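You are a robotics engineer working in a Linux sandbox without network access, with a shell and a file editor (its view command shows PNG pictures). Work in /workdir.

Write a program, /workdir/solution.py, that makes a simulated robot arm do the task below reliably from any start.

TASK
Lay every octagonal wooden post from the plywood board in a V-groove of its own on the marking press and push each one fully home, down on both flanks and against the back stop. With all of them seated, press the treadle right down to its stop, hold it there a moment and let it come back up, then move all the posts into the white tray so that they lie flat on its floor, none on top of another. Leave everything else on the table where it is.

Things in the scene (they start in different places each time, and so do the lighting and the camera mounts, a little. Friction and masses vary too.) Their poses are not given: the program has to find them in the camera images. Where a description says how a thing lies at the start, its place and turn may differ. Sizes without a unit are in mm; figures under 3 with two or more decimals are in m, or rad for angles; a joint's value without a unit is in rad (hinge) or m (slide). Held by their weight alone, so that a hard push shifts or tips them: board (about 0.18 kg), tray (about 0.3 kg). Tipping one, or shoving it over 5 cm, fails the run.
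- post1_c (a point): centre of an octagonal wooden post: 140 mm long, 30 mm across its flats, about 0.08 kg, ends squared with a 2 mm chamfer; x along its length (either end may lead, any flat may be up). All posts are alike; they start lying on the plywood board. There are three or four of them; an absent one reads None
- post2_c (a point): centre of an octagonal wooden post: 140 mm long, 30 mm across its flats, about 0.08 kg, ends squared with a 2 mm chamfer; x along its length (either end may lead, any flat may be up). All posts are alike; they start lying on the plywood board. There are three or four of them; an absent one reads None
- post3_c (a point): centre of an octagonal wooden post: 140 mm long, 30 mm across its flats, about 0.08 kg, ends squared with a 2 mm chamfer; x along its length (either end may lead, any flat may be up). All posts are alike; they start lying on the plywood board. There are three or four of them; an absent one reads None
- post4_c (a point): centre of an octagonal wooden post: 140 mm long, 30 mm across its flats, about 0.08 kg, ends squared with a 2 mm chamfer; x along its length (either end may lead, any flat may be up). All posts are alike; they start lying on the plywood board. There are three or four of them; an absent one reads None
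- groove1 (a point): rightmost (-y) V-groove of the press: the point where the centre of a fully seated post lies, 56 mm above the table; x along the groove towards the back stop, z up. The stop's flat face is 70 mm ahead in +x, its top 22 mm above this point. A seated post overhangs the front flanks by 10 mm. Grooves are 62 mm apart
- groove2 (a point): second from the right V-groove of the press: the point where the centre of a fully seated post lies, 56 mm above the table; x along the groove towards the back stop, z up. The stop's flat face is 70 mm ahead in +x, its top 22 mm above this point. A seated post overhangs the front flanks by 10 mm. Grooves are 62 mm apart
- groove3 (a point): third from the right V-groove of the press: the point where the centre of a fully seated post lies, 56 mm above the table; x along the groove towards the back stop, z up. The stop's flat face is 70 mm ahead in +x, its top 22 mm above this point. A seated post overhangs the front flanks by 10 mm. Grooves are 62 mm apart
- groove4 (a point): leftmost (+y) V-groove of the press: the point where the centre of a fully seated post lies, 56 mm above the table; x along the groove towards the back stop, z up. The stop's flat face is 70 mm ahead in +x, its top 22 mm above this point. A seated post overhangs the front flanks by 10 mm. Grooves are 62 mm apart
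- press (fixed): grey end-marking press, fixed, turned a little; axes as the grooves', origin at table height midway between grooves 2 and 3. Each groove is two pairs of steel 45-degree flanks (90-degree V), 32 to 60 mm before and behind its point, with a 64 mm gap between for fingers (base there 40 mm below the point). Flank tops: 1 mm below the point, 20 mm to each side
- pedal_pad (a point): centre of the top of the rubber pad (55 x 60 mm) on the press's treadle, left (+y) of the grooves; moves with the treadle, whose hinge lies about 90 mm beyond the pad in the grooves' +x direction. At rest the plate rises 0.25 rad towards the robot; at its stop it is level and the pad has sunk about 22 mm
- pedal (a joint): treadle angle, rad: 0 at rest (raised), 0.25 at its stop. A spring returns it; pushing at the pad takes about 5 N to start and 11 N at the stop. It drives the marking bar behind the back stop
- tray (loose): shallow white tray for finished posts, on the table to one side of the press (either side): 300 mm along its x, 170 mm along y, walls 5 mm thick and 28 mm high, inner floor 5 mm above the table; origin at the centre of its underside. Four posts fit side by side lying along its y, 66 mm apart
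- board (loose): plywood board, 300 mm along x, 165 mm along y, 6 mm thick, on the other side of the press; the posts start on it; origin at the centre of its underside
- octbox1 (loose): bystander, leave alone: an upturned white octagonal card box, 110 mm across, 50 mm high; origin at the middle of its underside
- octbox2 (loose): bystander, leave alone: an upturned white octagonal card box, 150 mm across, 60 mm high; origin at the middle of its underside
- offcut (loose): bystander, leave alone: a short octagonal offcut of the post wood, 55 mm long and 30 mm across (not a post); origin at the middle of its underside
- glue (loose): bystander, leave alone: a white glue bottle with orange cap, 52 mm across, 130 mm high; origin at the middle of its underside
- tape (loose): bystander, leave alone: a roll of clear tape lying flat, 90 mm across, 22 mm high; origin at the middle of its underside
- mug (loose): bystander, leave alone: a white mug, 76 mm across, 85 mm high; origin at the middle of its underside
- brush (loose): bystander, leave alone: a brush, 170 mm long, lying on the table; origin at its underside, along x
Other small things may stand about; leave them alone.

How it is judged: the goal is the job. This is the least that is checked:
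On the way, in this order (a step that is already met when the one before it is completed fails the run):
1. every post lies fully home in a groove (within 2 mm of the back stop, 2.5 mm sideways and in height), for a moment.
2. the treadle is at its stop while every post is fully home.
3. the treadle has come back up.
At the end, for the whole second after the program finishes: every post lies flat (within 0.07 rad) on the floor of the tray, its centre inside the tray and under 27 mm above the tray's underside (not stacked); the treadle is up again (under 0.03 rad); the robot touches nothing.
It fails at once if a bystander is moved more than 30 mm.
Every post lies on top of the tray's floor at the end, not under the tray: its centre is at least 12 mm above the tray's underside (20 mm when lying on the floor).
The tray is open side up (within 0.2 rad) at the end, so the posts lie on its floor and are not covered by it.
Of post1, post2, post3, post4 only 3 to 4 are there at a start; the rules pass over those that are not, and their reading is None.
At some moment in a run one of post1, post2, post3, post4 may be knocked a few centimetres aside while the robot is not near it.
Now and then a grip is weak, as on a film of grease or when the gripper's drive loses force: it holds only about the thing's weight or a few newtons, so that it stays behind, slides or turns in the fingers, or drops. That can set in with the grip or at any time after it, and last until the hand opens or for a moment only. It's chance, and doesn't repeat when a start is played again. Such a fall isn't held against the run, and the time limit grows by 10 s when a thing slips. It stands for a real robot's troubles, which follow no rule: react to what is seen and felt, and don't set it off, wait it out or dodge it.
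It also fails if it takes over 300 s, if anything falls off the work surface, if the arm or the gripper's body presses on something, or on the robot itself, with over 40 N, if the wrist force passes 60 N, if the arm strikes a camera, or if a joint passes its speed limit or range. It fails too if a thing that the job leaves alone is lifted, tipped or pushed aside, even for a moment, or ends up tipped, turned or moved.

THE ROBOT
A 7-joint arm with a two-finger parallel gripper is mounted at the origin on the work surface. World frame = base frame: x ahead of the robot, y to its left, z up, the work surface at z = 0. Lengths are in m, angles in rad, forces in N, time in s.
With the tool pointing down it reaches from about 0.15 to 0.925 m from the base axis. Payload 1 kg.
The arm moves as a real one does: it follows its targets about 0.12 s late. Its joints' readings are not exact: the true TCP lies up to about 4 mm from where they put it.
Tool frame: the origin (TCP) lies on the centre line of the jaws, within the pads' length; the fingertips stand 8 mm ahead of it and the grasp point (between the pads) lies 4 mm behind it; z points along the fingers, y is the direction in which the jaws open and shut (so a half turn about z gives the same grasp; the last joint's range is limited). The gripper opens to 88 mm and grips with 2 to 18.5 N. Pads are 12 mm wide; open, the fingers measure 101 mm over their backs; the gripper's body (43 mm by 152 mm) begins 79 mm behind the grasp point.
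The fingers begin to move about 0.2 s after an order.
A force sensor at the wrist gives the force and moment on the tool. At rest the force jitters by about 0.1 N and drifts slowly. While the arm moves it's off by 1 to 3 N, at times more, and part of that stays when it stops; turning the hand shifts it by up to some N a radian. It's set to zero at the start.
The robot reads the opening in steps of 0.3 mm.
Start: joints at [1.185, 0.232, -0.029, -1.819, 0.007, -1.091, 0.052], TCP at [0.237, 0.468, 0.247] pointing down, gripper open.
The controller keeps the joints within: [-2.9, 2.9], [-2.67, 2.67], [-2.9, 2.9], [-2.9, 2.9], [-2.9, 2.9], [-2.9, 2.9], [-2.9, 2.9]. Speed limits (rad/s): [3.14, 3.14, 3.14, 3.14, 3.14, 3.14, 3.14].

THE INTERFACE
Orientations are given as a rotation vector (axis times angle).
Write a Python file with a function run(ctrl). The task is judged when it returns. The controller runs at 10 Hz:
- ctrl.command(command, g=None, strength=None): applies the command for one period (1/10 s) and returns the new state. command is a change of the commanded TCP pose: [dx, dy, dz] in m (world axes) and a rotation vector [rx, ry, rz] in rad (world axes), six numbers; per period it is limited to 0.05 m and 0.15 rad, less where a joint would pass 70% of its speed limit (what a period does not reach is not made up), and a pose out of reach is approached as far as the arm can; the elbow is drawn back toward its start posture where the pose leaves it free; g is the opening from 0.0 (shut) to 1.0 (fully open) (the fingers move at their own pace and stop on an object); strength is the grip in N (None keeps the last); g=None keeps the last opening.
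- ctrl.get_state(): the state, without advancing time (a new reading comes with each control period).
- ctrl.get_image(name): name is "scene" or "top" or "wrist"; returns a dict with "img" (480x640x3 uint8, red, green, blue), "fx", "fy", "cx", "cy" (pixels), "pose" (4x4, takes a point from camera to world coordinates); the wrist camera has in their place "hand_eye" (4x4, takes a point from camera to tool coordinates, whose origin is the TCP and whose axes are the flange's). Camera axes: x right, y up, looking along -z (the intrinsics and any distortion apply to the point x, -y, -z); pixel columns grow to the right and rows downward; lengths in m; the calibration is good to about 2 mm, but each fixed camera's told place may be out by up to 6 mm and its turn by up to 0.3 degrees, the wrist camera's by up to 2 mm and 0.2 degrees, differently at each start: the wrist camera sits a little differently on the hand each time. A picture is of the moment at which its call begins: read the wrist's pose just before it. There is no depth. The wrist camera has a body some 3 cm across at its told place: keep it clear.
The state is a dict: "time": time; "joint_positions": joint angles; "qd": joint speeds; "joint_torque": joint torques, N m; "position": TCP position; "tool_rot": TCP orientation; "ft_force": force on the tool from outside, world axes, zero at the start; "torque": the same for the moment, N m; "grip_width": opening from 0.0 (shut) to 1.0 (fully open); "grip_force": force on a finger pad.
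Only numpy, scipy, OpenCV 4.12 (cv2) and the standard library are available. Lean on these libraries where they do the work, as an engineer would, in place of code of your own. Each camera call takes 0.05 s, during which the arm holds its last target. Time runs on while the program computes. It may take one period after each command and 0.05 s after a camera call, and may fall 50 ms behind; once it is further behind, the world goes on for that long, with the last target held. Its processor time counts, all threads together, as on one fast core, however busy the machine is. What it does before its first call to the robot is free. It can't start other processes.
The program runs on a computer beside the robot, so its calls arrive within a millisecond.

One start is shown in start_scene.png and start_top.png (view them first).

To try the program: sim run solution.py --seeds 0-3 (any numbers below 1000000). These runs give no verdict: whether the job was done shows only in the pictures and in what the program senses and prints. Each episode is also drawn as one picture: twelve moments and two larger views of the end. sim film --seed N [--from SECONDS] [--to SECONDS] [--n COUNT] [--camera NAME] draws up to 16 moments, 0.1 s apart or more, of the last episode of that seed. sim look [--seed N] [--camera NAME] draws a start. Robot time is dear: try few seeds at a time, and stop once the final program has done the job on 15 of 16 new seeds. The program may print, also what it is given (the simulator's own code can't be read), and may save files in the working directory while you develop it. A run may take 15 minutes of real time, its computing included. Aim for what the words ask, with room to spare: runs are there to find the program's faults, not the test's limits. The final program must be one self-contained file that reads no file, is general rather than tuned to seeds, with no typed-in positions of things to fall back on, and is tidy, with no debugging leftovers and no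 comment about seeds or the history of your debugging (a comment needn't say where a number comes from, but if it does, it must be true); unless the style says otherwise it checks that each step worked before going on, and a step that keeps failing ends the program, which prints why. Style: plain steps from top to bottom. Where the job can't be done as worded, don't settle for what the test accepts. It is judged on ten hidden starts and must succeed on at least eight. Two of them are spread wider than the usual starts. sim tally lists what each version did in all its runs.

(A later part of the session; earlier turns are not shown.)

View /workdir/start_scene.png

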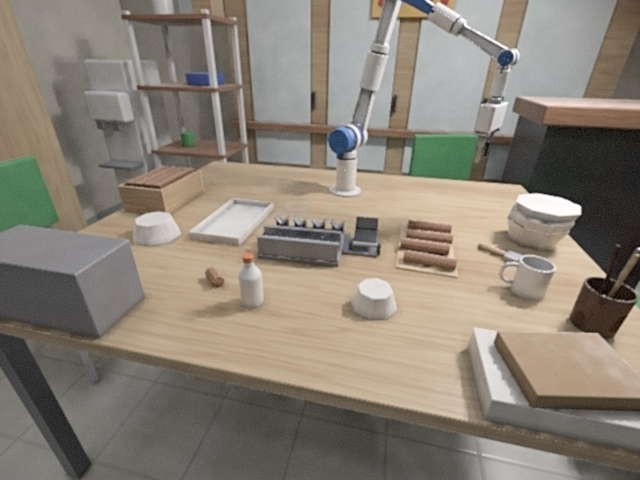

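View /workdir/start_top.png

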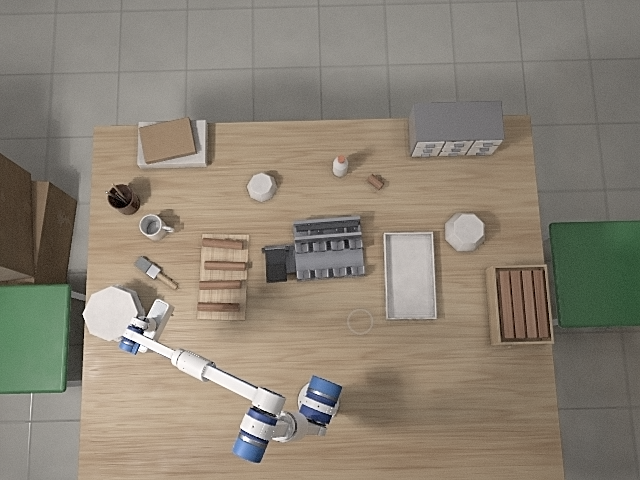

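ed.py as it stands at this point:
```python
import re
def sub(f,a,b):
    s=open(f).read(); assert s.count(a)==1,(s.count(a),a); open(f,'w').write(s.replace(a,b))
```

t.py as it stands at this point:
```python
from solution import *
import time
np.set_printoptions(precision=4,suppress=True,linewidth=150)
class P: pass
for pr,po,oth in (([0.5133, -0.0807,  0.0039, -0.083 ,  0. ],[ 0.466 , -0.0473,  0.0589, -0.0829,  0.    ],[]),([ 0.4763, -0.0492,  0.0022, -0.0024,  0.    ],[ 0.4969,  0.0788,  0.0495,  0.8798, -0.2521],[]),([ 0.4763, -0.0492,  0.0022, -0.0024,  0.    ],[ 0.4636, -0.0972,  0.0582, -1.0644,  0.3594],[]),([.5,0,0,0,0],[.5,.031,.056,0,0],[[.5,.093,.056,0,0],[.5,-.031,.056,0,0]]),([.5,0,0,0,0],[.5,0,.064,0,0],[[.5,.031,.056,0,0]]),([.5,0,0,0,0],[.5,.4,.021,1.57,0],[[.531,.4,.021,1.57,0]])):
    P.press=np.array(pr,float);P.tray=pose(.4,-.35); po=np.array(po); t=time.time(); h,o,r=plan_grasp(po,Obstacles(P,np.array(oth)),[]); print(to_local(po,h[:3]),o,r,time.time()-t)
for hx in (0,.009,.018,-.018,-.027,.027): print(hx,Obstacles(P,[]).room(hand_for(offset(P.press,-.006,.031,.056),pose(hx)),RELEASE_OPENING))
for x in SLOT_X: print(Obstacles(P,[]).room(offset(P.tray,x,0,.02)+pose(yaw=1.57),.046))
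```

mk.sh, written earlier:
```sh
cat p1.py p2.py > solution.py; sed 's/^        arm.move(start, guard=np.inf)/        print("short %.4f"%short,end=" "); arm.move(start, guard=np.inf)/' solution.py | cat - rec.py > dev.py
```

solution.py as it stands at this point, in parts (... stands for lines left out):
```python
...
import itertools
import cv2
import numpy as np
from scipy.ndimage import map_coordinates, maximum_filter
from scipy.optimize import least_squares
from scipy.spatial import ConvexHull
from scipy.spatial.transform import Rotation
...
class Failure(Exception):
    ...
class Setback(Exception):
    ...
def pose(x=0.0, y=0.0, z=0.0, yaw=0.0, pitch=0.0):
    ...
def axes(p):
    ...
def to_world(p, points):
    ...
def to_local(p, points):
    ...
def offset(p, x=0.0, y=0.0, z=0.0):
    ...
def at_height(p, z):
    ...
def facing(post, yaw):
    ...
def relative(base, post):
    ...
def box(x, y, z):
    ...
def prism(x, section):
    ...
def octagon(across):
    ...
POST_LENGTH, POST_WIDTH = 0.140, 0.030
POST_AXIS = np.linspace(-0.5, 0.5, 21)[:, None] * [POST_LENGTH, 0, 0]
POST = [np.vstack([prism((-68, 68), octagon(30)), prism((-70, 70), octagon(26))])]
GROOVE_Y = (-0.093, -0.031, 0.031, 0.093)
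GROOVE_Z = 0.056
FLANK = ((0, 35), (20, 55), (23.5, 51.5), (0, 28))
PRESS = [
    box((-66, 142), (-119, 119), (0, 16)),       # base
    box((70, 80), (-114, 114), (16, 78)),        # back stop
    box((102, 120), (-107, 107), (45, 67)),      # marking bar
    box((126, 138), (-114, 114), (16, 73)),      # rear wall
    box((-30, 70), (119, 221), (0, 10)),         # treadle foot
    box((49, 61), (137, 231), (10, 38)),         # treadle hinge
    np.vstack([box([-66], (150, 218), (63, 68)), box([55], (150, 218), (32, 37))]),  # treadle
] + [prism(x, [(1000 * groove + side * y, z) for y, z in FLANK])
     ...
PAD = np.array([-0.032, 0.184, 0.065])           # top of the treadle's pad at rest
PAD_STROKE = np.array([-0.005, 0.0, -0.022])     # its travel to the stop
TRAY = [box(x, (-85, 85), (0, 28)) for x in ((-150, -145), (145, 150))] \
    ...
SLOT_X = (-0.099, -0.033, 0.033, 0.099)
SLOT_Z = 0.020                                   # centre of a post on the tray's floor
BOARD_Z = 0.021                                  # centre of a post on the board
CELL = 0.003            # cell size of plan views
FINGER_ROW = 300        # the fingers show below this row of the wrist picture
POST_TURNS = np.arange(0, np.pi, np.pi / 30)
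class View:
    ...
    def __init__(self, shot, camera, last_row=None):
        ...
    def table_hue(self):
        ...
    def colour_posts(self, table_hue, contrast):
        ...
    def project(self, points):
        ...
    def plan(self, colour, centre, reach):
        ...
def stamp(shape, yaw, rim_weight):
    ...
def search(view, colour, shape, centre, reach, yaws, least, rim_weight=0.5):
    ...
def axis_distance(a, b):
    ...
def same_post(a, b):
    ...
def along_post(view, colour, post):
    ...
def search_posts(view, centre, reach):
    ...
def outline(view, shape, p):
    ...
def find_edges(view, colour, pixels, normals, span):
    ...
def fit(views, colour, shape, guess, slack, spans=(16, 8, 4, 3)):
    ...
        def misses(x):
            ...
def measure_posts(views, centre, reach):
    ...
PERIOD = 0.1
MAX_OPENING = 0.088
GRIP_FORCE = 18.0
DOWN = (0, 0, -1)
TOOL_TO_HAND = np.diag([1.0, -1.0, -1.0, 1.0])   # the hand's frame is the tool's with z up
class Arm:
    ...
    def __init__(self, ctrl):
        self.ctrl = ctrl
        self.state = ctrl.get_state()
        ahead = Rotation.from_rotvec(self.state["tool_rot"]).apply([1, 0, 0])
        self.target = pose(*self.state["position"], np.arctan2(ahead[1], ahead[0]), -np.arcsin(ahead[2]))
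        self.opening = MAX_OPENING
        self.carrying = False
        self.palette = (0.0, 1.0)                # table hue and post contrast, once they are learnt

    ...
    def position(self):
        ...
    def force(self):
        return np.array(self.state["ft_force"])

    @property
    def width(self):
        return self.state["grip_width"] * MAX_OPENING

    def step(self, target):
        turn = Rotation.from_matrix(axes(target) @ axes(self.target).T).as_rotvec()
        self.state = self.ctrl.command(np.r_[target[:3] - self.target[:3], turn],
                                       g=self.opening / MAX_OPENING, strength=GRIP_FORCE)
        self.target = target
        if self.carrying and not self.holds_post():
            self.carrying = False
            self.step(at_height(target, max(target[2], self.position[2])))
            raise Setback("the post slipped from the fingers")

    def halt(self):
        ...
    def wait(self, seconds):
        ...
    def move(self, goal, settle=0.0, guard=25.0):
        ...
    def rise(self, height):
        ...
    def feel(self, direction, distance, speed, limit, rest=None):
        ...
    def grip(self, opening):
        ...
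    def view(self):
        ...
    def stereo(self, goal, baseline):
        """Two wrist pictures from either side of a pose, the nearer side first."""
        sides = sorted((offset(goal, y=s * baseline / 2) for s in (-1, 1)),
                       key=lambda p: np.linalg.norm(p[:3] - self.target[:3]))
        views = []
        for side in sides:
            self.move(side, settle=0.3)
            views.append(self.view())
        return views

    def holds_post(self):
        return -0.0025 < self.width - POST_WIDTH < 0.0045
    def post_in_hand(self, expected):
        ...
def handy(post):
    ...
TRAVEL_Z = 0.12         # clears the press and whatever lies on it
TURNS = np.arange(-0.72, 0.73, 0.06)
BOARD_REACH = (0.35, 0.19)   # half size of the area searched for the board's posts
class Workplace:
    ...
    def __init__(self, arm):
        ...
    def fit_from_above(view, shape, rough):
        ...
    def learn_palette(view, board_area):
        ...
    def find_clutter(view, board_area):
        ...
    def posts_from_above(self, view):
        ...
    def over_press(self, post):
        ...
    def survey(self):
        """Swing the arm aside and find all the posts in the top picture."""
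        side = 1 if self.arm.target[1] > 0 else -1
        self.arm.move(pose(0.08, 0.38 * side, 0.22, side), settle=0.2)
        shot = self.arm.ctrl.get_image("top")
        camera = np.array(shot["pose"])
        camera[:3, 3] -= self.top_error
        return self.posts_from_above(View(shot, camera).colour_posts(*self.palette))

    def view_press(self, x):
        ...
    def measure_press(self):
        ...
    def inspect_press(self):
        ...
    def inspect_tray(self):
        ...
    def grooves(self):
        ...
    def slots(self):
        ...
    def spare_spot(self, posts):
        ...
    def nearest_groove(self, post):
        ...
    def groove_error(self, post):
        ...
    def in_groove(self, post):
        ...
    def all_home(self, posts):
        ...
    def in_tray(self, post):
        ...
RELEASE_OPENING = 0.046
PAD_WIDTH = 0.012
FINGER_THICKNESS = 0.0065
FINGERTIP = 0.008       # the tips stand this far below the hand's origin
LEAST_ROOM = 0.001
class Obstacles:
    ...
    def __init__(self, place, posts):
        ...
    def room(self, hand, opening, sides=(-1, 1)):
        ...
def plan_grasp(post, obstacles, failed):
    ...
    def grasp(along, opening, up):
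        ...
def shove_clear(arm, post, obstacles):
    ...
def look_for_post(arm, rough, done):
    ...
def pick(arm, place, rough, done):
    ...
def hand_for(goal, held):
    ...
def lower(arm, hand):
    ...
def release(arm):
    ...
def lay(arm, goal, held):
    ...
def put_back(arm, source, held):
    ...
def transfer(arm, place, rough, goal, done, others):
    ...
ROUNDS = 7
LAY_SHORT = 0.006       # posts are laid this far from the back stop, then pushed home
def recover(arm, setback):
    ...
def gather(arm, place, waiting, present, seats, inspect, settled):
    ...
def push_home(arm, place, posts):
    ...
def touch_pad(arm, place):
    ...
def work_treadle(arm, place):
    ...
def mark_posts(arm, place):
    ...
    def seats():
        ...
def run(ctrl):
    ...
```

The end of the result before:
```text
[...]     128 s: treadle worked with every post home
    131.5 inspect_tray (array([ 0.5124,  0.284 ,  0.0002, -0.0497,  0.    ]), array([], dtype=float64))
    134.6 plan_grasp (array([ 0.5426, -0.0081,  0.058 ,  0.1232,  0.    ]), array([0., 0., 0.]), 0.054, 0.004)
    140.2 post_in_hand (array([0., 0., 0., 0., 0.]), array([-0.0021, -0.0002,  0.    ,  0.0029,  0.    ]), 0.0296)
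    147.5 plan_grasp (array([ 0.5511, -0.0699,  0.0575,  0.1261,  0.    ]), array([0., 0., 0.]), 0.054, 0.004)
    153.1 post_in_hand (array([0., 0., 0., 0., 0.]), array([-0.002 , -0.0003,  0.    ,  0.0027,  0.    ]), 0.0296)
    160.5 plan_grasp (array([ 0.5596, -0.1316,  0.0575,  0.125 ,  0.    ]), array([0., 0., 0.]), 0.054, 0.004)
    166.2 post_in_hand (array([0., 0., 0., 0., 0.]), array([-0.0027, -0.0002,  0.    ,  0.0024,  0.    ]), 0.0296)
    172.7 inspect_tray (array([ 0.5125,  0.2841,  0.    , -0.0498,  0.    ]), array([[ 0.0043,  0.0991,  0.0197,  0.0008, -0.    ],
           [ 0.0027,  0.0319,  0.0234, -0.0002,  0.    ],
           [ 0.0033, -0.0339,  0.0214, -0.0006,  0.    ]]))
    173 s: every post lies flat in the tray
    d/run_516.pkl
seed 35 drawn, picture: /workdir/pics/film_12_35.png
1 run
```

```bash
cd /workdir; cat > t.py <<'E'
from ed import sub
sub('p2.py','''        ahead = Rotation.from_rotvec(self.state["tool_rot"]).apply([1, 0, 0])
        self.target = pose(*self.state["position"], np.arctan2(ahead[1], ahead[0]), -np.arcsin(ahead[2]))
''','''        self.target = self.measured_pose()
''')
sub('p2.py','''    def step(self, target):
''','''    def measured_pose(self, near_yaw=0.0):
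        x, y, z = Rotation.from_rotvec(self.state["tool_rot"]).apply([1, 0, 0])
        yaw = near_yaw + (np.arctan2(y, x) - near_yaw + np.pi) % (2 * np.pi) - np.pi
        return pose(*self.position, yaw, -np.arcsin(z))

    def step(self, target):
        """One control period. A carried post is watched all the time."""
''')
sub('p2.py','''            self.move(side, settle=0.3)
''','''            self.move(side, settle=0.3)
            actual = self.measured_pose(side[3])
            if np.any(np.abs(actual - side) > [0.004, 0.004, 0.004, 0.02, 0.02]):
                self.target = actual             # the controller has cut a move short
                self.move(side, settle=0.3)
''')
sub('p2.py','''        camera[:3, 3] -= self.top_error
''','''        camera[:3, 3] -= self.top_error
        self.arm.move(pose(0.32, 0.14 * side, 0.22, 0.4 * side))   # come back well clear of the base
''')
E
python3 t.py; sh mk.sh; cat > t.py <<'E'
import pickle,glob,numpy as np
for f in sorted(glob.glob('d/run_*'))[1:]:
    L=pickle.load(open(f,'rb')); o={}
    for e in L['ev']: o.setdefault((e[4],e[3]),{}).setdefault(e[0],[]).append(e[6][1])
    print(f,{k:np.sort([round(max(x),2) for x in v.values()])[:3].tolist() for k,v in o.items()})
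E
python3 t.py; awk 'length>120' solution.py; sed -n '/^def measure_posts/,$p' solution.py
```

```text
d/run_003.pkl {('press', 1): [0.99], ('tray', 1): [1.0], ('press', 2): [0.69], ('post', 2): [0.66, 0.69, 0.71], ('post', 1): [0.61, 0.64, 0.68], ('tray', 2): [0.99, 0.99]}
d/run_477.pkl {('press', 1): [0.92], ('tray', 1): [1.0], ('press', 2): [0.78], ('post', 2): [0.91, 0.92, 0.92], ('post', 1): [0.87, 0.89, 0.91], ('tray', 2): [0.99, 0.99]}
d/run_499.pkl {('press', 1): [0.95], ('tray', 1): [1.0], ('press', 2): [0.71], ('post', 2): [0.84, 0.85, 0.87], ('post', 1): [0.76, 0.85, 0.9], ('tray', 2): [0.82, 0.82]}
d/run_516.pkl {('press', 1): [0.97], ('tray', 1): [1.0], ('press', 2): [0.67], ('post', 2): [0.96, 0.97, 0.98], ('post', 1): [0.74, 0.95, 0.95], ('tray', 2): [1.0, 1.0]}
d/run_762.pkl {('press', 1): [0.91], ('tray', 1): [1.0], ('press', 2): [0.69], ('post', 2): [0.84, 0.93, 0.95], ('post', 1): [0.92, 0.94, 0.96], ('tray', 2): [0.83, 0.83, 0.83]}
d/run_950.pkl {('press', 1): [0.94], ('tray', 1): [1.0], ('press', 2): [0.73], ('post', 2): [0.93, 0.94, 0.94], ('post', 1): [0.9, 0.95, 0.96], ('tray', 2): [0.99, 0.99, 0.99]}
def measure_posts(views, centre, reach):
    """The posts near centre, measured in two wrist views."""
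    eye = views[0].camera[:3, 3]
    posts = []
    for rough in search_posts(views[0], centre, reach):
        best, confirmed = None, 0.5
        for rise in (0.0, 0.03, -0.03):          # its height is not known yet
            guess = np.r_[rough[:3] + (eye - rough[:3]) * rise / (eye[2] - rough[2]), rough[3:]]
            post, share = fit(views, "tint", POST, guess, (0.02, 0.02, 0.03, 0.2, 0.3), (24, 12, 6, 3, 3))
            if share > confirmed:
                best, confirmed = post, share
            if confirmed > 0.85:
                break
        if best is not None and not any(same_post(best, p) and abs(best[2] - p[2]) < 0.015 for p in posts):
            best[4] *= abs(best[4]) > 0.05       # less pitch than this is noise
            posts.append(best)
    return posts


# ---------------------------------------------------------------- the arm

PERIOD = 0.1
MAX_OPENING = 0.088
GRIP_FORCE = 18.0
DOWN = (0, 0, -1)
TOOL_TO_HAND = np.diag([1.0, -1.0, -1.0, 1.0])   # the hand's frame is the tool's with z up


class Arm:
    """Smooth moves, moves by feel, the gripper and the wrist camera."""

    def __init__(self, ctrl):
        self.ctrl = ctrl
        self.state = ctrl.get_state()
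        self.target = self.measured_pose()
        self.opening = MAX_OPENING
        self.carrying = False
        self.palette = (0.0, 1.0)                # table hue and post contrast, once they are learnt

    @property
    def position(self):
        return np.array(self.state["position"])

    @property
    def force(self):
        return np.array(self.state["ft_force"])

    @property
    def width(self):
        return self.state["grip_width"] * MAX_OPENING

    def measured_pose(self, near_yaw=0.0):
        x, y, z = Rotation.from_rotvec(self.state["tool_rot"]).apply([1, 0, 0])
        yaw = near_yaw + (np.arctan2(y, x) - near_yaw + np.pi) % (2 * np.pi) - np.pi
        return pose(*self.position, yaw, -np.arcsin(z))

    def step(self, target):
        """One control period. A carried post is watched all the time."""
        turn = Rotation.from_matrix(axes(target) @ axes(self.target).T).as_rotvec()
        self.state = self.ctrl.command(np.r_[target[:3] - self.target[:3], turn],
                                       g=self.opening / MAX_OPENING, strength=GRIP_FORCE)
        self.target = target
        if self.carrying and not self.holds_post():
            self.carrying = False
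            self.step(at_height(target, max(target[2], self.position[2])))
            raise Setback("the post slipped from the fingers")

    def halt(self):
        """Take the target back to where the hand is, which also eases any contact."""
        self.step(np.r_[self.position, self.target[3:]])

    def wait(self, seconds):
        for _ in range(round(seconds / PERIOD)):
            self.step(self.target)

    def move(self, goal, settle=0.0, guard=25.0):
        """A straight, smooth move. It stops if the force on the hand changes by more than guard."""
        start, rest = self.target, self.force
        distance, turn = np.linalg.norm(goal[:3] - start[:3]), np.abs(goal[3:] - start[3:]).max()
        seconds = max(distance / 0.28, 2.4 * np.sqrt(distance), turn / 0.85, 0.2)
        for phase in np.linspace(0, np.pi, int(np.ceil(seconds / PERIOD)) + 1)[1:]:
            self.step(start + (goal - start) * (1 - np.cos(phase)) / 2)
            if np.linalg.norm(self.force - rest) > guard:
                self.halt()
                raise Setback("the hand ran into something")
        self.wait(settle)

    def rise(self, height):
        if self.target[2] < height:
            self.move(at_height(self.target, height), guard=np.inf)

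    def feel(self, direction, distance, speed, limit, rest=None):
        """Creep along a direction until that takes limit newtons. Returns whether it did."""
        direction = np.asarray(direction) / np.linalg.norm(direction)
        rest = self.force if rest is None else rest
        steps = int(np.ceil(distance / speed / PERIOD))
        for i in range(steps + 2):
            self.step(self.target + np.r_[direction * distance / steps * (i < steps), 0, 0])
            if (rest - self.force) @ direction > limit:
                return True
        return False

    def grip(self, opening):
        """Set the fingers and wait until they have stopped."""
        self.opening, self.carrying = opening, False
        self.wait(0.3)
        for _ in range(20):
            before = self.width
            self.wait(PERIOD)
            if abs(self.width - before) < 0.0005:
                break

    def view(self):
        """A wrist picture in world coordinates, without the rows that show the fingers."""
        state = self.ctrl.get_state()
        tool = np.eye(4)
        tool[:3, :3], tool[:3, 3] = Rotation.from_rotvec(state["tool_rot"]).as_matrix(), state["position"]
        shot = self.ctrl.get_image("wrist")
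        return View(shot, tool @ shot["hand_eye"], FINGER_ROW).colour_posts(*self.palette)

    def stereo(self, goal, baseline):
        """Two wrist pictures from either side of a pose, the nearer side first."""
        sides = sorted((offset(goal, y=s * baseline / 2) for s in (-1, 1)),
                       key=lambda p: np.linalg.norm(p[:3] - self.target[:3]))
        views = []
        for side in sides:
            self.move(side, settle=0.3)
            actual = self.measured_pose(side[3])
            if np.any(np.abs(actual - side) > [0.004, 0.004, 0.004, 0.02, 0.02]):
                self.target = actual             # the controller has cut a move short
                self.move(side, settle=0.3)
            views.append(self.view())
        return views

    def holds_post(self):
        return -0.0025 < self.width - POST_WIDTH < 0.0045

    def post_in_hand(self, expected):
        """The held post's pose in the hand's frame, as the wrist camera sees it, or None."""
        shot = self.ctrl.get_image("wrist")
        view = View(shot, TOOL_TO_HAND @ shot["hand_eye"]).colour_posts(*self.palette)
        best, confirmed = None, 0.5
        for pitch in (0.0, 0.3, -0.3, 0.6, -0.6):
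            post, share = fit([view], "tint", POST, expected + pose(pitch=pitch),
                              (0.02, 0.003, 0.005, 0.01, 0.3), (32, 16, 8, 4, 3))
            if share > confirmed:
                best, confirmed = post, share
            if confirmed > 0.75:
                break
        if best is not None and abs(best[2] - expected[2]) < 0.005 and abs(best[4] - expected[4]) < 0.08:
            best[[2, 4]] = expected[[2, 4]]      # one picture tells height and pitch only roughly
        return best


def handy(post):
    """The post, described with the end leading that keeps the last joint near its middle."""
    return facing(post, np.arctan2(post[1], post[0]))


# ---------------------------------------------------------------- the workplace

TRAVEL_Z = 0.12         # clears the press and whatever lies on it
TURNS = np.arange(-0.72, 0.73, 0.06)
BOARD_REACH = (0.35, 0.19)   # half size of the area searched for the board's posts


class Workplace:
    """Where the press, the tray and the posts are."""

    def __init__(self, arm):
        self.arm = arm
        self.failed_grasps = []
        shot = arm.ctrl.get_image("top")
        view = View(shot, np.array(shot["pose"]))
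        presses = search(view, "grey", PRESS, pose(0.55, 0, 0.04), (0.45, 0.55), TURNS, 0.6)
        if not presses:
            raise Failure("the press is not in sight")
        self.press = self.fit_from_above(view, PRESS, presses[0])

        trays = [t for t in search(view, "grey", TRAY, at_height(self.press, 0.02), (0.38, 0.7), TURNS, 0.6)
                 if abs(relative(self.press, t)[1]) > 0.17]
        if not trays:
            raise Failure("the tray is not in sight")
        self.tray = self.fit_from_above(view, TRAY, trays[0])
        self.tray_side = np.sign(relative(self.press, self.tray)[1])

        board_area = at_height(offset(self.press, y=0.05 - 0.33 * self.tray_side), SLOT_Z)
        self.palette = self.learn_palette(view, board_area)
        self.clutter = self.find_clutter(view.colour_posts(*self.palette), board_area)
        self.top_error = np.zeros(3)
        self.start_posts = [p for p in self.posts_from_above(view)
                            if np.all(np.abs(relative(board_area, p)[:2]) < BOARD_REACH)]
        self.count = len(self.start_posts)
        if self.count not in (3, 4):
            raise Failure(f"{self.count} posts are seen on the board, not three or four")

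    @staticmethod
    def fit_from_above(view, shape, rough):
        return fit([view], "grey", shape, at_height(rough, 0), (0.02, 0.02, 1e-4, 0.1, 1e-4), (4, 3, 2))[0]

    @staticmethod
    def learn_palette(view, board_area):
        """The table's hue, and how much redder the clearest post on the board is."""
        bars = search(view, "hue", POST, board_area, BOARD_REACH, POST_TURNS, 0.01, rim_weight=1.0)
        table = view.table_hue()
        contrast = np.median(along_post(view, "hue", bars[0])) - table if bars else 0.0
        if contrast < 0.015:
            raise Failure("no post stands out from the table")
        return table, float(contrast)

    @staticmethod
    def find_clutter(view, board_area):
        """Mask of the things in the top picture that have a post's colour but not its size or place."""
        corners = np.array([[1, 1, 0], [1, -1, 0], [-1, -1, 0], [-1, 1, 0]]) * [*BOARD_REACH, 0]
        border = np.float32(view.project(to_world(board_area, corners)))
        post_pixels = np.linalg.norm(np.subtract(*view.project(to_world(board_area, POST_AXIS[[0, -1]]))))
        clutter = np.zeros(view.red.shape, np.uint8)
        for blob in cv2.findContours(np.uint8(view.red > 0.5), cv2.RETR_EXTERNAL, cv2.CHAIN_APPROX_SIMPLE)[0]:
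            middle, size, _ = cv2.minAreaRect(blob)
            width, length = sorted(np.array(size) / post_pixels)
            post_sized = 0.75 < length < 1.45 and cv2.contourArea(blob) < 0.6 * post_pixels ** 2  # two may touch
            if width > 0.15 and not (post_sized and cv2.pointPolygonTest(border, middle, False) > 0):
                cv2.drawContours(clutter, [blob], 0, 1, cv2.FILLED)
        return cv2.dilate(clutter, np.ones((5, 5), np.uint8)) > 0

    def posts_from_above(self, view):
        view.red[self.clutter] = 0
        posts = search_posts(view, at_height(self.press, SLOT_Z), (0.38, 0.66))
        return [at_height(p, GROOVE_Z) if self.over_press(p) else p for p in posts]

    def over_press(self, post):
        x, y = relative(self.press, post)[:2]
        return -0.08 < x < 0.15 and -0.125 < y < 0.22

    def survey(self):
        """Swing the arm aside and find all the posts in the top picture."""
        side = 1 if self.arm.target[1] > 0 else -1
        self.arm.move(pose(0.08, 0.38 * side, 0.22, side), settle=0.2)
        shot = self.arm.ctrl.get_image("top")
        camera = np.array(shot["pose"])
        camera[:3, 3] -= self.top_error
        self.arm.move(pose(0.32, 0.14 * side, 0.22, 0.4 * side))   # come back well clear of the base
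        return self.posts_from_above(View(shot, camera).colour_posts(*self.palette))

    def view_press(self, x):
        return self.arm.stereo(at_height(offset(self.press, x, 0.02), 0.22), 0.09)

    def measure_press(self):
        """Measure the press from close by; this also shows how far the top camera is out."""
        rough, views = self.press, self.view_press(-0.017)
        self.arm.palette = (np.mean([view.table_hue() for view in views]), self.palette[1])
        self.press, share = fit(views, "grey", PRESS, rough, (0.02, 0.02, 0.005, 0.1, 1e-4), (24, 12, 6, 3, 3))
        if share < 0.5:
            raise Failure("the press does not look as expected from close by")
        self.top_error[:2] = (rough - self.press)[:2]
        for thing in [self.tray] + self.start_posts:
            thing[:3] -= self.top_error

    def inspect_press(self):
        """The posts on the press. For one in a groove, only its place along the groove is open."""
        views = self.view_press(-0.06)
        posts = measure_posts(views, offset(self.press, z=GROOVE_Z), (0.17, 0.22))
        for i, post in enumerate(posts):
            if self.in_groove(post):
                guess = offset(self.nearest_groove(post), self.groove_error(post)[0])
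                posts[i] = fit(views, "tint", POST, guess, (0.005, 0.002, 1e-5, 1e-4, 1e-4), (4, 3))[0]
        return posts

    def inspect_tray(self):
        """Measure the tray, which may have been shifted, and return the posts in and around it."""
        across = handy(self.tray + pose(yaw=np.pi / 2))
        views = self.arm.stereo(at_height(offset(across, -0.055), 0.19), 0.08)
        self.tray, share = fit(views, "grey", TRAY, self.tray, (0.02, 0.02, 0.005, 0.1, 1e-4), (32, 16, 8, 4, 3))
        if share < 0.5:
            raise Failure("the tray does not look as expected from close by")
        posts = measure_posts(views, offset(self.tray, z=SLOT_Z), (0.2, 0.16))
        return [p for p in posts if not self.over_press(p)]

    def grooves(self):
        """Poses of seated posts, the one farthest from the board first."""
        return [offset(self.press, 0, y, GROOVE_Z) for y in GROOVE_Y][::-int(self.tray_side)]

    def slots(self):
        """Poses of posts in the tray."""
        return [handy(offset(self.tray, x, 0, SLOT_Z) + pose(yaw=np.pi / 2)) for x in SLOT_X]

    def spare_spot(self, posts):
        """The place on the board, of those where the posts first lay, farthest from the given posts."""
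        spot = max(self.start_posts, key=lambda s: min((axis_distance(s, p).min() for p in posts), default=0))
        return handy(at_height(spot, self.press[2] + BOARD_Z))

    def nearest_groove(self, post):
        return min(self.grooves(), key=lambda groove: np.linalg.norm(groove[:2] - post[:2]))

    def groove_error(self, post):
        """The post's pose relative to that of a post fully home."""
        return relative(self.nearest_groove(post), post)

    def in_groove(self, post):
        x, y, z, yaw, pitch = np.abs(self.groove_error(post))
        return x < 0.055 and y < 0.004 and z < 0.008 and yaw < 0.05 and pitch < 0.12

    def all_home(self, posts):
        """Whether every post is seen at the back stop, and level with the others."""
        gaps = [-self.groove_error(p)[0] for p in posts if self.in_groove(p)]
        return len(gaps) >= self.count and max(gaps) < 0.003 and np.ptp(gaps) < 0.0015

    def in_tray(self, post):
        """Whether the post lies flat on the tray's floor."""
        ends = to_local(self.tray, to_world(post, [[s * POST_LENGTH / 2, 0, 0] for s in (-1, 1)]))
        return bool(np.all(np.abs(ends - [0, 0, SLOT_Z]) < [0.14, 0.085, 0.010]))


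# ---------------------------------------------------------------- handling one post

RELEASE_OPENING = 0.046
PAD_WIDTH = 0.012
FINGER_THICKNESS = 0.0065
FINGERTIP = 0.008       # the tips stand this far below the hand's origin
LEAST_ROOM = 0.001


class Obstacles:
    """The press, the tray and some posts, as things the fingers must keep clear of."""

    def __init__(self, place, posts):
        things = [(place.press, PRESS), (place.tray, TRAY)] + [(post, POST) for post in posts]
        solids = [ConvexHull(to_world(p, part)).equations for p, shape in things for part in shape]
        self.faces = np.vstack(solids)
        self.firsts = np.cumsum([0] + [len(solid) for solid in solids[:-1]])

    def room(self, hand, opening, sides=(-1, 1)):
        """How far the fingers stay from everything as they move between an opening and a post."""
        x, y, z = np.meshgrid(np.array([-0.5, 0, 0.5]) * PAD_WIDTH,
                              np.linspace(POST_WIDTH / 2, opening / 2 + FINGER_THICKNESS, 4),
                              np.arange(-FINGERTIP, 0.06, 0.006))
        stout = z > 0.026                        # the fingers are thicker above their pads
        finger = np.c_[(x * (1 + 0.6 * stout)).ravel(), (y + 0.004 * stout).ravel(), z.ravel()]
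        points = to_world(hand, np.vstack([finger * [1, side, 1] for side in sides]))
        return np.maximum.reduceat(points @ self.faces[:, :3].T + self.faces[:, 3], self.firsts, axis=1).min()


def plan_grasp(post, obstacles, failed):
    """The hand pose, opening and room of the best grasp: roomy, central, and not yet failed."""
    def grasp(along, opening, up):
        hand = offset(post, along, 0, up)
        hand[4] = np.clip(hand[4], -0.5, 0.5)
        room = min(obstacles.room(hand, opening), (opening - POST_WIDTH) / 2, 0.004)
        tries = sum(np.linalg.norm(hand[:3] - point) < 0.007 for point in failed)
        score = room - 0.01 * (room < LEAST_ROOM) - 0.003 * tries + 0.02 * opening - 0.05 * abs(along) - 0.25 * up
        return score, hand, opening, room

    grasps = itertools.starmap(grasp, itertools.product(
        np.linspace(-0.054, 0.054, 13), (0.054, 0.046, 0.040, 0.036), (0, 0.004)))
    return max(grasps, key=lambda g: g[0])[1:]


def shove_clear(arm, post, obstacles):
    """Slide a post away from what it lies against, with one fingertip on its upper slope."""
    post = pose(*post[:4])
    side = min((-1, 1), key=lambda s: obstacles.room(post, 0.046, [s]))
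    arm.opening = POST_WIDTH
    above = offset(post, 0, -side * FINGER_THICKNESS / 2, POST_WIDTH / 2 + FINGERTIP + 0.012)
    arm.move(offset(above, z=0.03))
    arm.move(above, settle=0.2)
    if arm.feel(DOWN, 0.02, 0.012, 2.5):
        arm.halt()
    arm.move(offset(arm.target, z=0.0005), settle=0.2)
    if arm.feel(-side * axes(post)[:, 1], 0.02, 0.02, 10.0):
        arm.halt()
    arm.rise(TRAVEL_Z)


def look_for_post(arm, rough, done):
    """Measure the posts around a rough pose. Returns the one to take and the others."""
    rough = handy(pose(*rough[:4]))
    arm.opening = 0.054
    views = arm.stereo(at_height(offset(rough, -0.045), rough[2] + 0.125), 0.07)
    posts = measure_posts(views, rough, (0.16, 0.16))
    wanted = [p for p in posts if not any(same_post(p, d) and abs(p[2] - d[2]) < 0.015 for d in done)]
    if not wanted:
        raise Setback("no post where one was expected")
    nearest = min(wanted, key=lambda p: np.linalg.norm(p[:2] - rough[:2]))
    on_top = [p for p in wanted if axis_distance(p, nearest).min() < 0.02 and p[2] > nearest[2] + 0.008]
    post = (on_top or [nearest])[0]
    return handy(post), [p for p in posts if p is not post]


def pick(arm, place, rough, done):
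    """Measure the post near a rough pose, grasp it and lift it. Posts in done are left alone.

    Returns the post's pose before the lift and its pose in the hand.
    """
    for may_shove in (True, False):
        post, others = look_for_post(arm, rough, done)
        obstacles = Obstacles(place, others)
        hand, opening, room = plan_grasp(post, obstacles, place.failed_grasps)
        if room >= LEAST_ROOM or not may_shove:
            break
        shove_clear(arm, post, obstacles)
        rough = post

    arm.opening = opening
    arm.move(offset(hand, z=0.06))
    arm.move(offset(hand, z=0.033), settle=0.1)
    if arm.feel(-axes(hand)[:, 2], 0.033, 0.03, 7.0):
        arm.move(offset(hand, z=0.06), guard=np.inf)
        place.failed_grasps.append(hand[:3])
        raise Setback("the fingers are blocked on the way down")
    arm.grip(0.0)
    if not arm.holds_post():
        place.failed_grasps.append(hand[:3])
        raise Setback("the fingers did not close on a post")
    arm.carrying = True
    arm.rise(max(TRAVEL_Z, post[2] + 0.04))
    return post, pose(*to_local(hand, post[:3]), 0, post[4] - hand[4])


def hand_for(goal, held):
    """The hand pose that puts a post, held as given, at the goal."""
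    return offset(goal - pose(pitch=held[4]), *-held[:3])


def lower(arm, hand):
    """Lower the held post until it rests on something. Returns how far above the plan that is."""
    arm.move(at_height(hand, max(arm.target[2] - 0.01, hand[2] + 0.035)))
    arm.move(hand + pose(z=0.035), settle=0.1)
    rest = arm.force
    if arm.feel(DOWN, 0.029, 0.035, 5.0, rest) or arm.feel(DOWN, 0.012, 0.01, 2.5, rest):
        arm.halt()
    return arm.position[2] - hand[2]


def release(arm):
    arm.grip(RELEASE_OPENING)
    arm.rise(TRAVEL_Z)


def lay(arm, goal, held):
    """Carry the held post to the goal and set it down there."""
    arm.move(at_height(goal, arm.target[2]), settle=0.1)
    seen = arm.post_in_hand(held)
    if seen is None or abs(seen[4]) > 0.5:
        raise Setback("the post has shifted too far in the fingers")
    if lower(arm, hand_for(goal, seen)) > 0.011:
        raise Setback("something is in the way of the post")
    release(arm)


def put_back(arm, source, held):
    """Return a post that is still in the hand to where it came from."""
    arm.rise(TRAVEL_Z)
    hand = hand_for(source, held)
    arm.move(at_height(hand, max(arm.target[2], hand[2] + 0.02)), settle=0.2)
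    if arm.feel(DOWN, arm.target[2] - hand[2] + 0.003, 0.025, 6.0):
        arm.halt()
    release(arm)


def transfer(arm, place, rough, goal, done, others):
    """Move the post near a rough pose to the goal, by way of the board if it needs a new grip."""
    for may_regrip in (True, False):
        source, held = pick(arm, place, rough, done)
        regrip = may_regrip and Obstacles(place, []).room(hand_for(goal, held), RELEASE_OPENING) < 0.003
        rough = place.spare_spot(others) if regrip else goal
        try:
            lay(arm, rough, held)
        except Setback:
            if arm.carrying:
                put_back(arm, source, held)
            raise
        if not regrip:
            return


# ---------------------------------------------------------------- the steps of the job

ROUNDS = 7
LAY_SHORT = 0.006       # posts are laid this far from the back stop, then pushed home


def recover(arm, setback):
    print(f"{arm.state['time']:.0f} s: {setback}; looking again")
    if arm.opening == 0:
        arm.grip(max(arm.width + 0.008, RELEASE_OPENING))
    arm.rise(TRAVEL_Z + 0.02)


def gather(arm, place, waiting, present, seats, inspect, settled):
    """Bring posts to free seats until an inspection finds them all settled. Returns them.

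    waiting are the posts to move; present are those at the destination, settled or not.
    """
    waiting = list(waiting)
    for _ in range(ROUNDS):
        try:
            while waiting:
                post = waiting.pop(0)
                present = [p for p in present if p is not post]
                free = [s for s in seats() if all(axis_distance(s, p).min() > 0.048 for p in present)]
                if not free:
                    raise Setback("there is no free place for the next post")
                transfer(arm, place, post, free[0], [p for p in present if settled(p)], waiting)
                present.append(free[0])
        except Setback as setback:
            recover(arm, setback)

        present = inspect()
        waiting = sorted((p for p in present if not settled(p)), key=lambda p: -p[2])
        if len(present) - len(waiting) >= place.count:
            return [p for p in present if settled(p)]
        if len(present) < place.count:
            elsewhere = [p for p in place.survey() if not any(same_post(p, q) for q in present)]
            waiting += sorted(elsewhere[:place.count - len(present)],
                              key=lambda p: abs(p[1] - seats()[0][1]))
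    raise Failure("the posts could not all be brought into place")


def push_home(arm, place, posts):
    """Push each post against the back stop with the shut fingertips."""
    home = -POST_LENGTH / 2 - PAD_WIDTH / 2      # the hand's place along the groove with a post home
    behind = home + min(place.groove_error(p)[0] for p in posts) - 0.008
    forward = axes(place.press)[:, 0]
    grooves = sorted(map(place.nearest_groove, posts), key=lambda groove: groove[1])
    arm.opening = 0.0
    arm.move(at_height(offset(grooves[0], behind), TRAVEL_Z))
    for groove in grooves:
        start = offset(groove, behind)
        arm.move(start, settle=0.2, guard=10.0)
        rest = arm.force
        stopped = arm.feel(forward, home - behind - 0.003, 0.025, 5.0, rest) \
            or arm.feel(forward, 0.013, 0.008, 5.0, rest)
        short = home - to_local(groove, arm.position)[0]
        arm.move(start, guard=np.inf)
        if not stopped or short > 0.006:
            raise Setback("a post did not come up against the back stop")
    arm.rise(TRAVEL_Z)


def touch_pad(arm, place):
    """Find the top of the treadle's pad by feel. Returns its height and the force at rest."""
    arm.move(offset(place.press, *PAD + [0, 0, FINGERTIP + 0.007]), settle=0.3, guard=10.0)
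    rest = arm.force
    if not arm.feel(DOWN, 0.016, 0.008, 2.5, rest):
        raise Setback("the treadle's pad is not where it should be")
    return arm.position[2], rest


def work_treadle(arm, place):
    """Press the treadle to its stop, hold it, let it up and check that it has come back."""
    arm.opening = 0.0
    arm.move(at_height(offset(place.press, *PAD), TRAVEL_Z))
    top, rest = touch_pad(arm, place)
    first = arm.target
    stroke = axes(place.press) @ PAD_STROKE
    stopped = arm.feel(stroke, 0.016, 0.015, 20.0, rest) or arm.feel(stroke, 0.016, 0.004, 20.0, rest)
    arm.wait(1.0)
    sunk = top - arm.position[2]
    arm.feel(-stroke, np.linalg.norm(arm.target[:3] - first[:3]), 0.025, np.inf)
    if not stopped or sunk < 0.018:
        raise Setback("the treadle did not reach its stop")
    if touch_pad(arm, place)[0] < top - 0.002:
        raise Setback("the treadle has not come back up")
    arm.rise(TRAVEL_Z)


def mark_posts(arm, place):
    """Seat every post and work the treadle with all of them home. Returns the posts."""
    def seats():
        return [offset(groove, -LAY_SHORT) for groove in place.grooves()]

    waiting, posts = place.start_posts, []
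    for _ in range(ROUNDS):
        posts = gather(arm, place, waiting, posts, seats, place.inspect_press, place.in_groove)
        waiting = []
        try:
            push_home(arm, place, posts)
            posts = place.inspect_press()
            if not place.all_home(posts):
                raise Setback("not every post is home")
            work_treadle(arm, place)
            posts = place.inspect_press()
            if not place.all_home(posts):
                raise Setback("a post left its seat while the treadle was worked")
            return posts
        except Setback as setback:
            recover(arm, setback)
    raise Failure("the posts could not be marked")


def run(ctrl):
    arm = Arm(ctrl)
    try:
        place = Workplace(arm)
        place.measure_press()
        print(f"found the press, the tray and {place.count} posts")

        posts = mark_posts(arm, place)
        print(f"{arm.state['time']:.0f} s: treadle worked with every post home")

        posts.sort(key=lambda p: np.linalg.norm(p[:2] - place.tray[:2]))
        gather(arm, place, posts, place.inspect_tray(), place.slots, place.inspect_tray, place.in_tray)
        print(f"{arm.state['time']:.0f} s: every post lies flat in the tray")
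    except (Failure, Setback) as reason:
        print(f"{arm.state['time']:.0f} s: giving up: {reason}")
```

```bash
cd /workdir; cat > t.py <<'E'
from ed import sub
s=open('p2.py').read()
a=s.index('def gather('); b=s.index('def push_home(')
s=s[:a]+'''def lines_up(post, seats):
    """Whether the post lies along one of the seats, and so leaves the seats beside it free."""
    errors = [relative(seat, post) for seat in seats]
    return any(abs(e[1]) + abs(e[3]) * POST_LENGTH / 2 < 0.016 for e in errors)


def move_posts(arm, place, waiting, in_way, seated, seats):
    """Move the posts in_way (of the seats) and those waiting to seats that are free."""
    waiting, in_way, seated = list(waiting), list(in_way), list(seated)
    while in_way or waiting:
        was_in_way = bool(in_way)
        post = (in_way or waiting).pop(0)
        free = [s for s in seats if all(axis_distance(s, p).min() > 0.048 for p in seated + in_way)]
        if not free and not was_in_way:
            raise Setback("there is no free place for the next post")
        goal = free[0] if free else place.spare_spot(waiting)
        transfer(arm, place, post, goal, seated, waiting)
        (seated if free else waiting).append(goal)


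def gather(arm, place, waiting, seats, inspect, settled):
    """Bring posts to their seats until an inspection finds them all settled. Returns them."""
    in_way, seated = [], []
    for _ in range(ROUNDS):
        try:
            move_posts(arm, place, waiting, in_way, seated, seats())
        except Setback as setback:
            recover(arm, setback)

        present = inspect()
        if sum(map(settled, present)) >= place.count:
            return [p for p in present if settled(p)]
        waiting, in_way, seated = [], [], []
        for post in sorted(present, key=lambda p: -p[2]):
            (seated if settled(post) and lines_up(post, seats()) else in_way).append(post)
        if len(present) < place.count:
            elsewhere = [p for p in place.survey() if not any(same_post(p, q) for q in present)]
            waiting = sorted(elsewhere[:place.count - len(present)], key=lambda p: abs(p[1] - seats()[0][1]))
    raise Failure("the posts could not all be brought into place")


'''+s[b:]
s=s.replace('waiting, posts = place.start_posts, []','waiting = place.start_posts').replace('gather(arm, place, waiting, posts, seats','gather(arm, place, waiting, seats').replace('''        gather(arm, place, posts, place.inspect_tray(), place.slots''','''        place.inspect_tray()
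        gather(arm, place, posts, place.slots''').replace('share < 0.5','share < 0.4').replace('best, confirmed = None, 0.5','best, confirmed = None, 0.45')
open('p2.py','w').write(s)
E
python3 t.py; sh mk.sh; cat > askew.py <<'E'

# ---- development: leave the first two posts askew in the tray
_lay2=lay; _m=[0]
def lay(arm,goal,held):
    if goal[2]<.03:
        _m[0]+=1
        if _m[0]==1: goal=offset(goal,0,0,0)+pose(x=.04,yaw=.6)
        if _m[0]==2: goal=goal+pose(x=.095,yaw=-.5)
    _lay2(arm,goal,held)
    if _m[0]==2: _m[0]+=1; raise Setback('ASKEW')
E
cat dev.py askew.py > devtouch.py;  sim run devtouch.py --seeds 7 | grep -v -e ' lower '; cat > t.py <<'E'
import pickle,glob,numpy as np
L=pickle.load(open('d/run_003.pkl','rb')); o={}
for e in L['ev']: o.setdefault((e[4],e[3]),{}).setdefault(e[0],[]).append(e[6][1])
print({k:np.sort([round(max(x),2) for x in v.values()])[:5].tolist() for k,v in o.items()})
E
python3 t.py
```

```text
seed 7: ran (183.75 s, 2.55 s of it while the program computed)
  peaks (forces smoothed over 0.04 s; joint_speed as a share of its limit): {'wrist_N': 25.96, 'joint_speed': 0.44}
  printed:
    4.1 measure_press (array([ 0.5992, -0.0293,  0.0024,  0.1269,  0.    ]), array([ 0.0029, -0.0035,  0.    ]))
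    found the press, the tray and 4 posts
    7.4 plan_grasp (array([ 0.5837, -0.2866,  0.024 , -1.464 ,  0.    ]), array([0., 0., 0.]), 0.054, 0.004)
    13.4 post_in_hand (array([0., 0., 0., 0., 0.]), array([ 0.0011,  0.0003,  0.    , -0.0004,  0.    ]), 0.0296)
    20.8 plan_grasp (array([ 0.5115, -0.2914,  0.0233, -1.5401,  0.    ]), array([0., 0., 0.]), 0.054, 0.004)
    27.0 post_in_hand (array([0., 0., 0., 0., 0.]), array([ 0.    ,  0.0002,  0.    , -0.0001,  0.    ]), 0.0296)
    34.4 plan_grasp (array([ 0.4451, -0.3024,  0.0229, -1.451 ,  0.    ]), array([0., 0., 0.]), 0.054, 0.004)
    40.4 post_in_hand (array([0., 0., 0., 0., 0.]), array([ 0.0017,  0.0002,  0.    , -0.0016,  0.    ]), 0.0296)
    47.9 plan_grasp (array([ 0.6565, -0.287 ,  0.0242, -1.4304,  0.    ]), array([0., 0., 0.]), 0.054, 0.004)
    53.8 post_in_hand (array([0., 0., 0., 0., 0.]), array([ 0.0009,  0.0006,  0.    , -0.0044,  0.    ]), 0.0296)
    60.3 inspect_press [[-0.004  -0.0008  0.     -0.      0.    ]
     [-0.0298 -0.001   0.     -0.      0.    ]
     [-0.0068 -0.0015  0.     -0.      0.    ]
     [-0.007  -0.0013 -0.     -0.      0.    ]]
    short -0.0009 short -0.0003 short 0.0004 short 0.0011 79.1 inspect_press [[-0.0007 -0.0014 -0.     -0.      0.    ]
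     [ 0.     -0.0011  0.     -0.      0.    ]
     [ 0.0001 -0.0008  0.     -0.      0.    ]
     [-0.0009 -0.0015  0.     -0.      0.    ]]
    82.7 touch_pad 0.0726
    91.0 touch_pad 0.0726
    94.1 inspect_press [[-0.0001 -0.0014 -0.     -0.      0.    ]
     [ 0.0002 -0.0007  0.     -0.      0.    ]
     [-0.     -0.001   0.     -0.      0.    ]
     [-0.0006 -0.0016  0.     -0.      0.    ]]
    94 s: treadle worked with every post home
    97.4 inspect_tray (array([ 0.542 ,  0.3644,  0.0019, -0.0067, -0.    ]), array([], dtype=float64))
    100.6 plan_grasp (array([0.5864, 0.0623, 0.0599, 0.1243, 0.    ]), array([0., 0., 0.]), 0.054, 0.004)
    106.8 post_in_hand (array([0., 0., 0., 0., 0.]), array([-0.0026,  0.0007,  0.    ,  0.0023,  0.    ]), 0.0296)
    114.8 plan_grasp (array([0.5951, 0.0004, 0.0593, 0.1243, 0.    ]), array([-0., -0.,  0.]), 0.054, 0.004)
    120.3 post_in_hand (array([0., 0., 0., 0., 0.]), array([-0.0022,  0.0002,  0.    ,  0.0032,  0.    ]), 0.0296)
    125 s: ASKEW; looking again
    127.1 inspect_tray (array([ 0.542 ,  0.3645,  0.002 , -0.0065, -0.    ]), array([[ 0.0041,  0.0604,  0.0179,  0.5964, -0.    ],
           [ 0.0018, -0.0636,  0.0217, -0.5013,  0.    ]]))
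    130.5 survey [[ 0.6212 -0.1253  0.056   0.1047  0.    ]
     [ 0.6092 -0.0653  0.056   0.1047  0.    ]
     [ 0.4802  0.3667  0.02    2.1991  0.    ]
     [ 0.6032  0.3667  0.02    1.0472  0.    ]]
    133.3 plan_grasp (array([0.6056, 0.3666, 0.0237, 1.0634, 0.    ]), array([0., 0., 0.]), 0.054, 0.004)
    138.1 post_in_hand (array([0., 0., 0., 0., 0.]), array([-0.0025,  0.0004,  0.    ,  0.0043,  0.    ]), 0.0296)
    144.5 plan_grasp (array([0.4828, 0.3681, 0.0245, 2.1644, 0.    ]), array([0., 0., 0.]), 0.054, 0.004)
    149.3 post_in_hand (array([0., 0., 0., 0., 0.]), array([-0.0019,  0.0006,  0.    ,  0.005 ,  0.    ]), 0.0296)
    156.6 plan_grasp (array([ 0.6034, -0.061 ,  0.0592,  0.1249,  0.    ]), array([0., 0., 0.]), 0.054, 0.004)
    162.1 post_in_hand (array([0., 0., 0., 0., 0.]), array([-0.0023,  0.0005,  0.    ,  0.0036,  0.    ]), 0.0296)
    169.7 plan_grasp (array([ 0.6119, -0.1229,  0.0574,  0.1289,  0.    ]), array([0., 0., 0.]), 0.054, 0.004)
    175.4 post_in_hand (array([0., 0., 0., 0., 0.]), array([-0.0023,  0.0005,  0.    , -0.0014,  0.    ]), 0.0296)
    182.2 inspect_tray (array([ 0.542 ,  0.3645,  0.0019, -0.0063, -0.    ]), array([[ 0.0039,  0.0984,  0.0182,  0.0059,  0.    ],
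           [ 0.0032,  0.031 ,  0.0226,  0.0009,  0.    ],
           [ 0.0021, -0.1013,  0.02  , -0.0028,  0.    ],
           [ 0.0021, -0.0339,  0.0222,  0.0013,  0.    ]]))
    182 s: every post lies flat in the tray
    d/run_003.pkl
seed 7 drawn, picture: /workdir/pics/film_13_7.png
1 run
{('press', 1): [0.99], ('tray', 1): [1.0], ('press', 2): [0.73], ('post', 2): [0.59, 0.76, 0.92, 0.93, 0.94], ('post', 1): [0.74, 0.77, 0.79, 0.8, 0.83], ('tray', 2): [0.99, 0.99, 0.99]}
```

```bash
cd /workdir; sed -i 's/np.ptp(gaps) < 0.0015/np.ptp(gaps) < 0.002/' p2.py; sh mk.sh; md5sum solution.py; sim run solution.py --seeds 1000-1003; sim run solution.py --seeds 1004-1007
```

```text
5aca9bc97f9229bd96640b3d826d143c  solution.py
seed 1000: ran (120.89 s, 1.44 s of it while the program computed)
  peaks (forces smoothed over 0.04 s; joint_speed as a share of its limit): {'wrist_N': 26.16, 'joint_speed': 0.34}
  printed:
    found the press, the tray and 3 posts
    74 s: treadle worked with every post home
    119 s: every post lies flat in the tray
seed 1001: ran (148.92 s, 1.57 s of it while the program computed)
  peaks (forces smoothed over 0.04 s; joint_speed as a share of its limit): {'wrist_N': 25.45, 'joint_speed': 0.32}
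  printed:
    found the press, the tray and 4 posts
    89 s: treadle worked with every post home
    147 s: every post lies flat in the tray
seed 1002: ran (121.37 s, 1.62 s of it while the program computed)
  peaks (forces smoothed over 0.04 s; joint_speed as a share of its limit): {'wrist_N': 26.8, 'joint_speed': 0.31}
  printed:
    found the press, the tray and 3 posts
    74 s: treadle worked with every post home
    120 s: every post lies flat in the tray
seed 1003: ran (185.77 s, 2.62 s of it while the program computed)
  peaks (forces smoothed over 0.04 s; joint_speed as a share of its limit): {'wrist_N': 26.63, 'joint_speed': 0.48}
  printed:
    found the press, the tray and 4 posts
    96 s: treadle worked with every post home
    107 s: the post slipped from the fingers; looking again
    148 s: the post slipped from the fingers; looking again
    184 s: every post lies flat in the tray
seed 1000 drawn, picture: /workdir/pics/film_17_1000.png
seed 1001 drawn, picture: /workdir/pics/film_17_1001.png
seed 1002 drawn, picture: /workdir/pics/film_17_1002.png
seed 1003 drawn, picture: /workdir/pics/film_17_1003.png
4 run
seed 1004: ran (120.26 s, 1.31 s of it while the program computed)
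  peaks (forces smoothed over 0.04 s; joint_speed as a share of its limit): {'wrist_N': 24.96, 'joint_speed': 0.29}
  printed:
    found the press, the tray and 3 posts
    73 s: treadle worked with every post home
    119 s: every post lies flat in the tray
seed 1005: ran (148.36 s, 2.41 s of it while the program computed)
  peaks (forces smoothed over 0.04 s; joint_speed as a share of its limit): {'wrist_N': 26.04, 'joint_speed': 0.31}
  printed:
    found the press, the tray and 4 posts
    88 s: treadle worked with every post home
    147 s: every post lies flat in the tray
seed 1006: ran (167.96 s, 2.46 s of it while the program computed)
  peaks (forces smoothed over 0.04 s; joint_speed as a share of its limit): {'wrist_N': 25.57, 'joint_speed': 0.35}
  printed:
    found the press, the tray and 4 posts
    51 s: the post slipped from the fingers; looking again
    108 s: treadle worked with every post home
    166 s: every post lies flat in the tray
seed 1007: ran (174.96 s, 2.81 s of it while the program computed)
  peaks (forces smoothed over 0.04 s; joint_speed as a share of its limit): {'wrist_N': 25.83, 'joint_speed': 0.47}
  printed:
    found the press, the tray and 4 posts
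    47 s: no post where one was expected; looking again
    98 s: treadle worked with every post home
    109 s: the post slipped from the fingers; looking again
    173 s: every post lies flat in the tray
seed 1004 drawn, picture: /workdir/pics/film_21_1004.png
seed 1005 drawn, picture: /workdir/pics/film_21_1005.png
seed 1006 drawn, picture: /workdir/pics/film_21_1006.png
seed 1007 drawn, picture: /workdir/pics/film_21_1007.png
4 run
```

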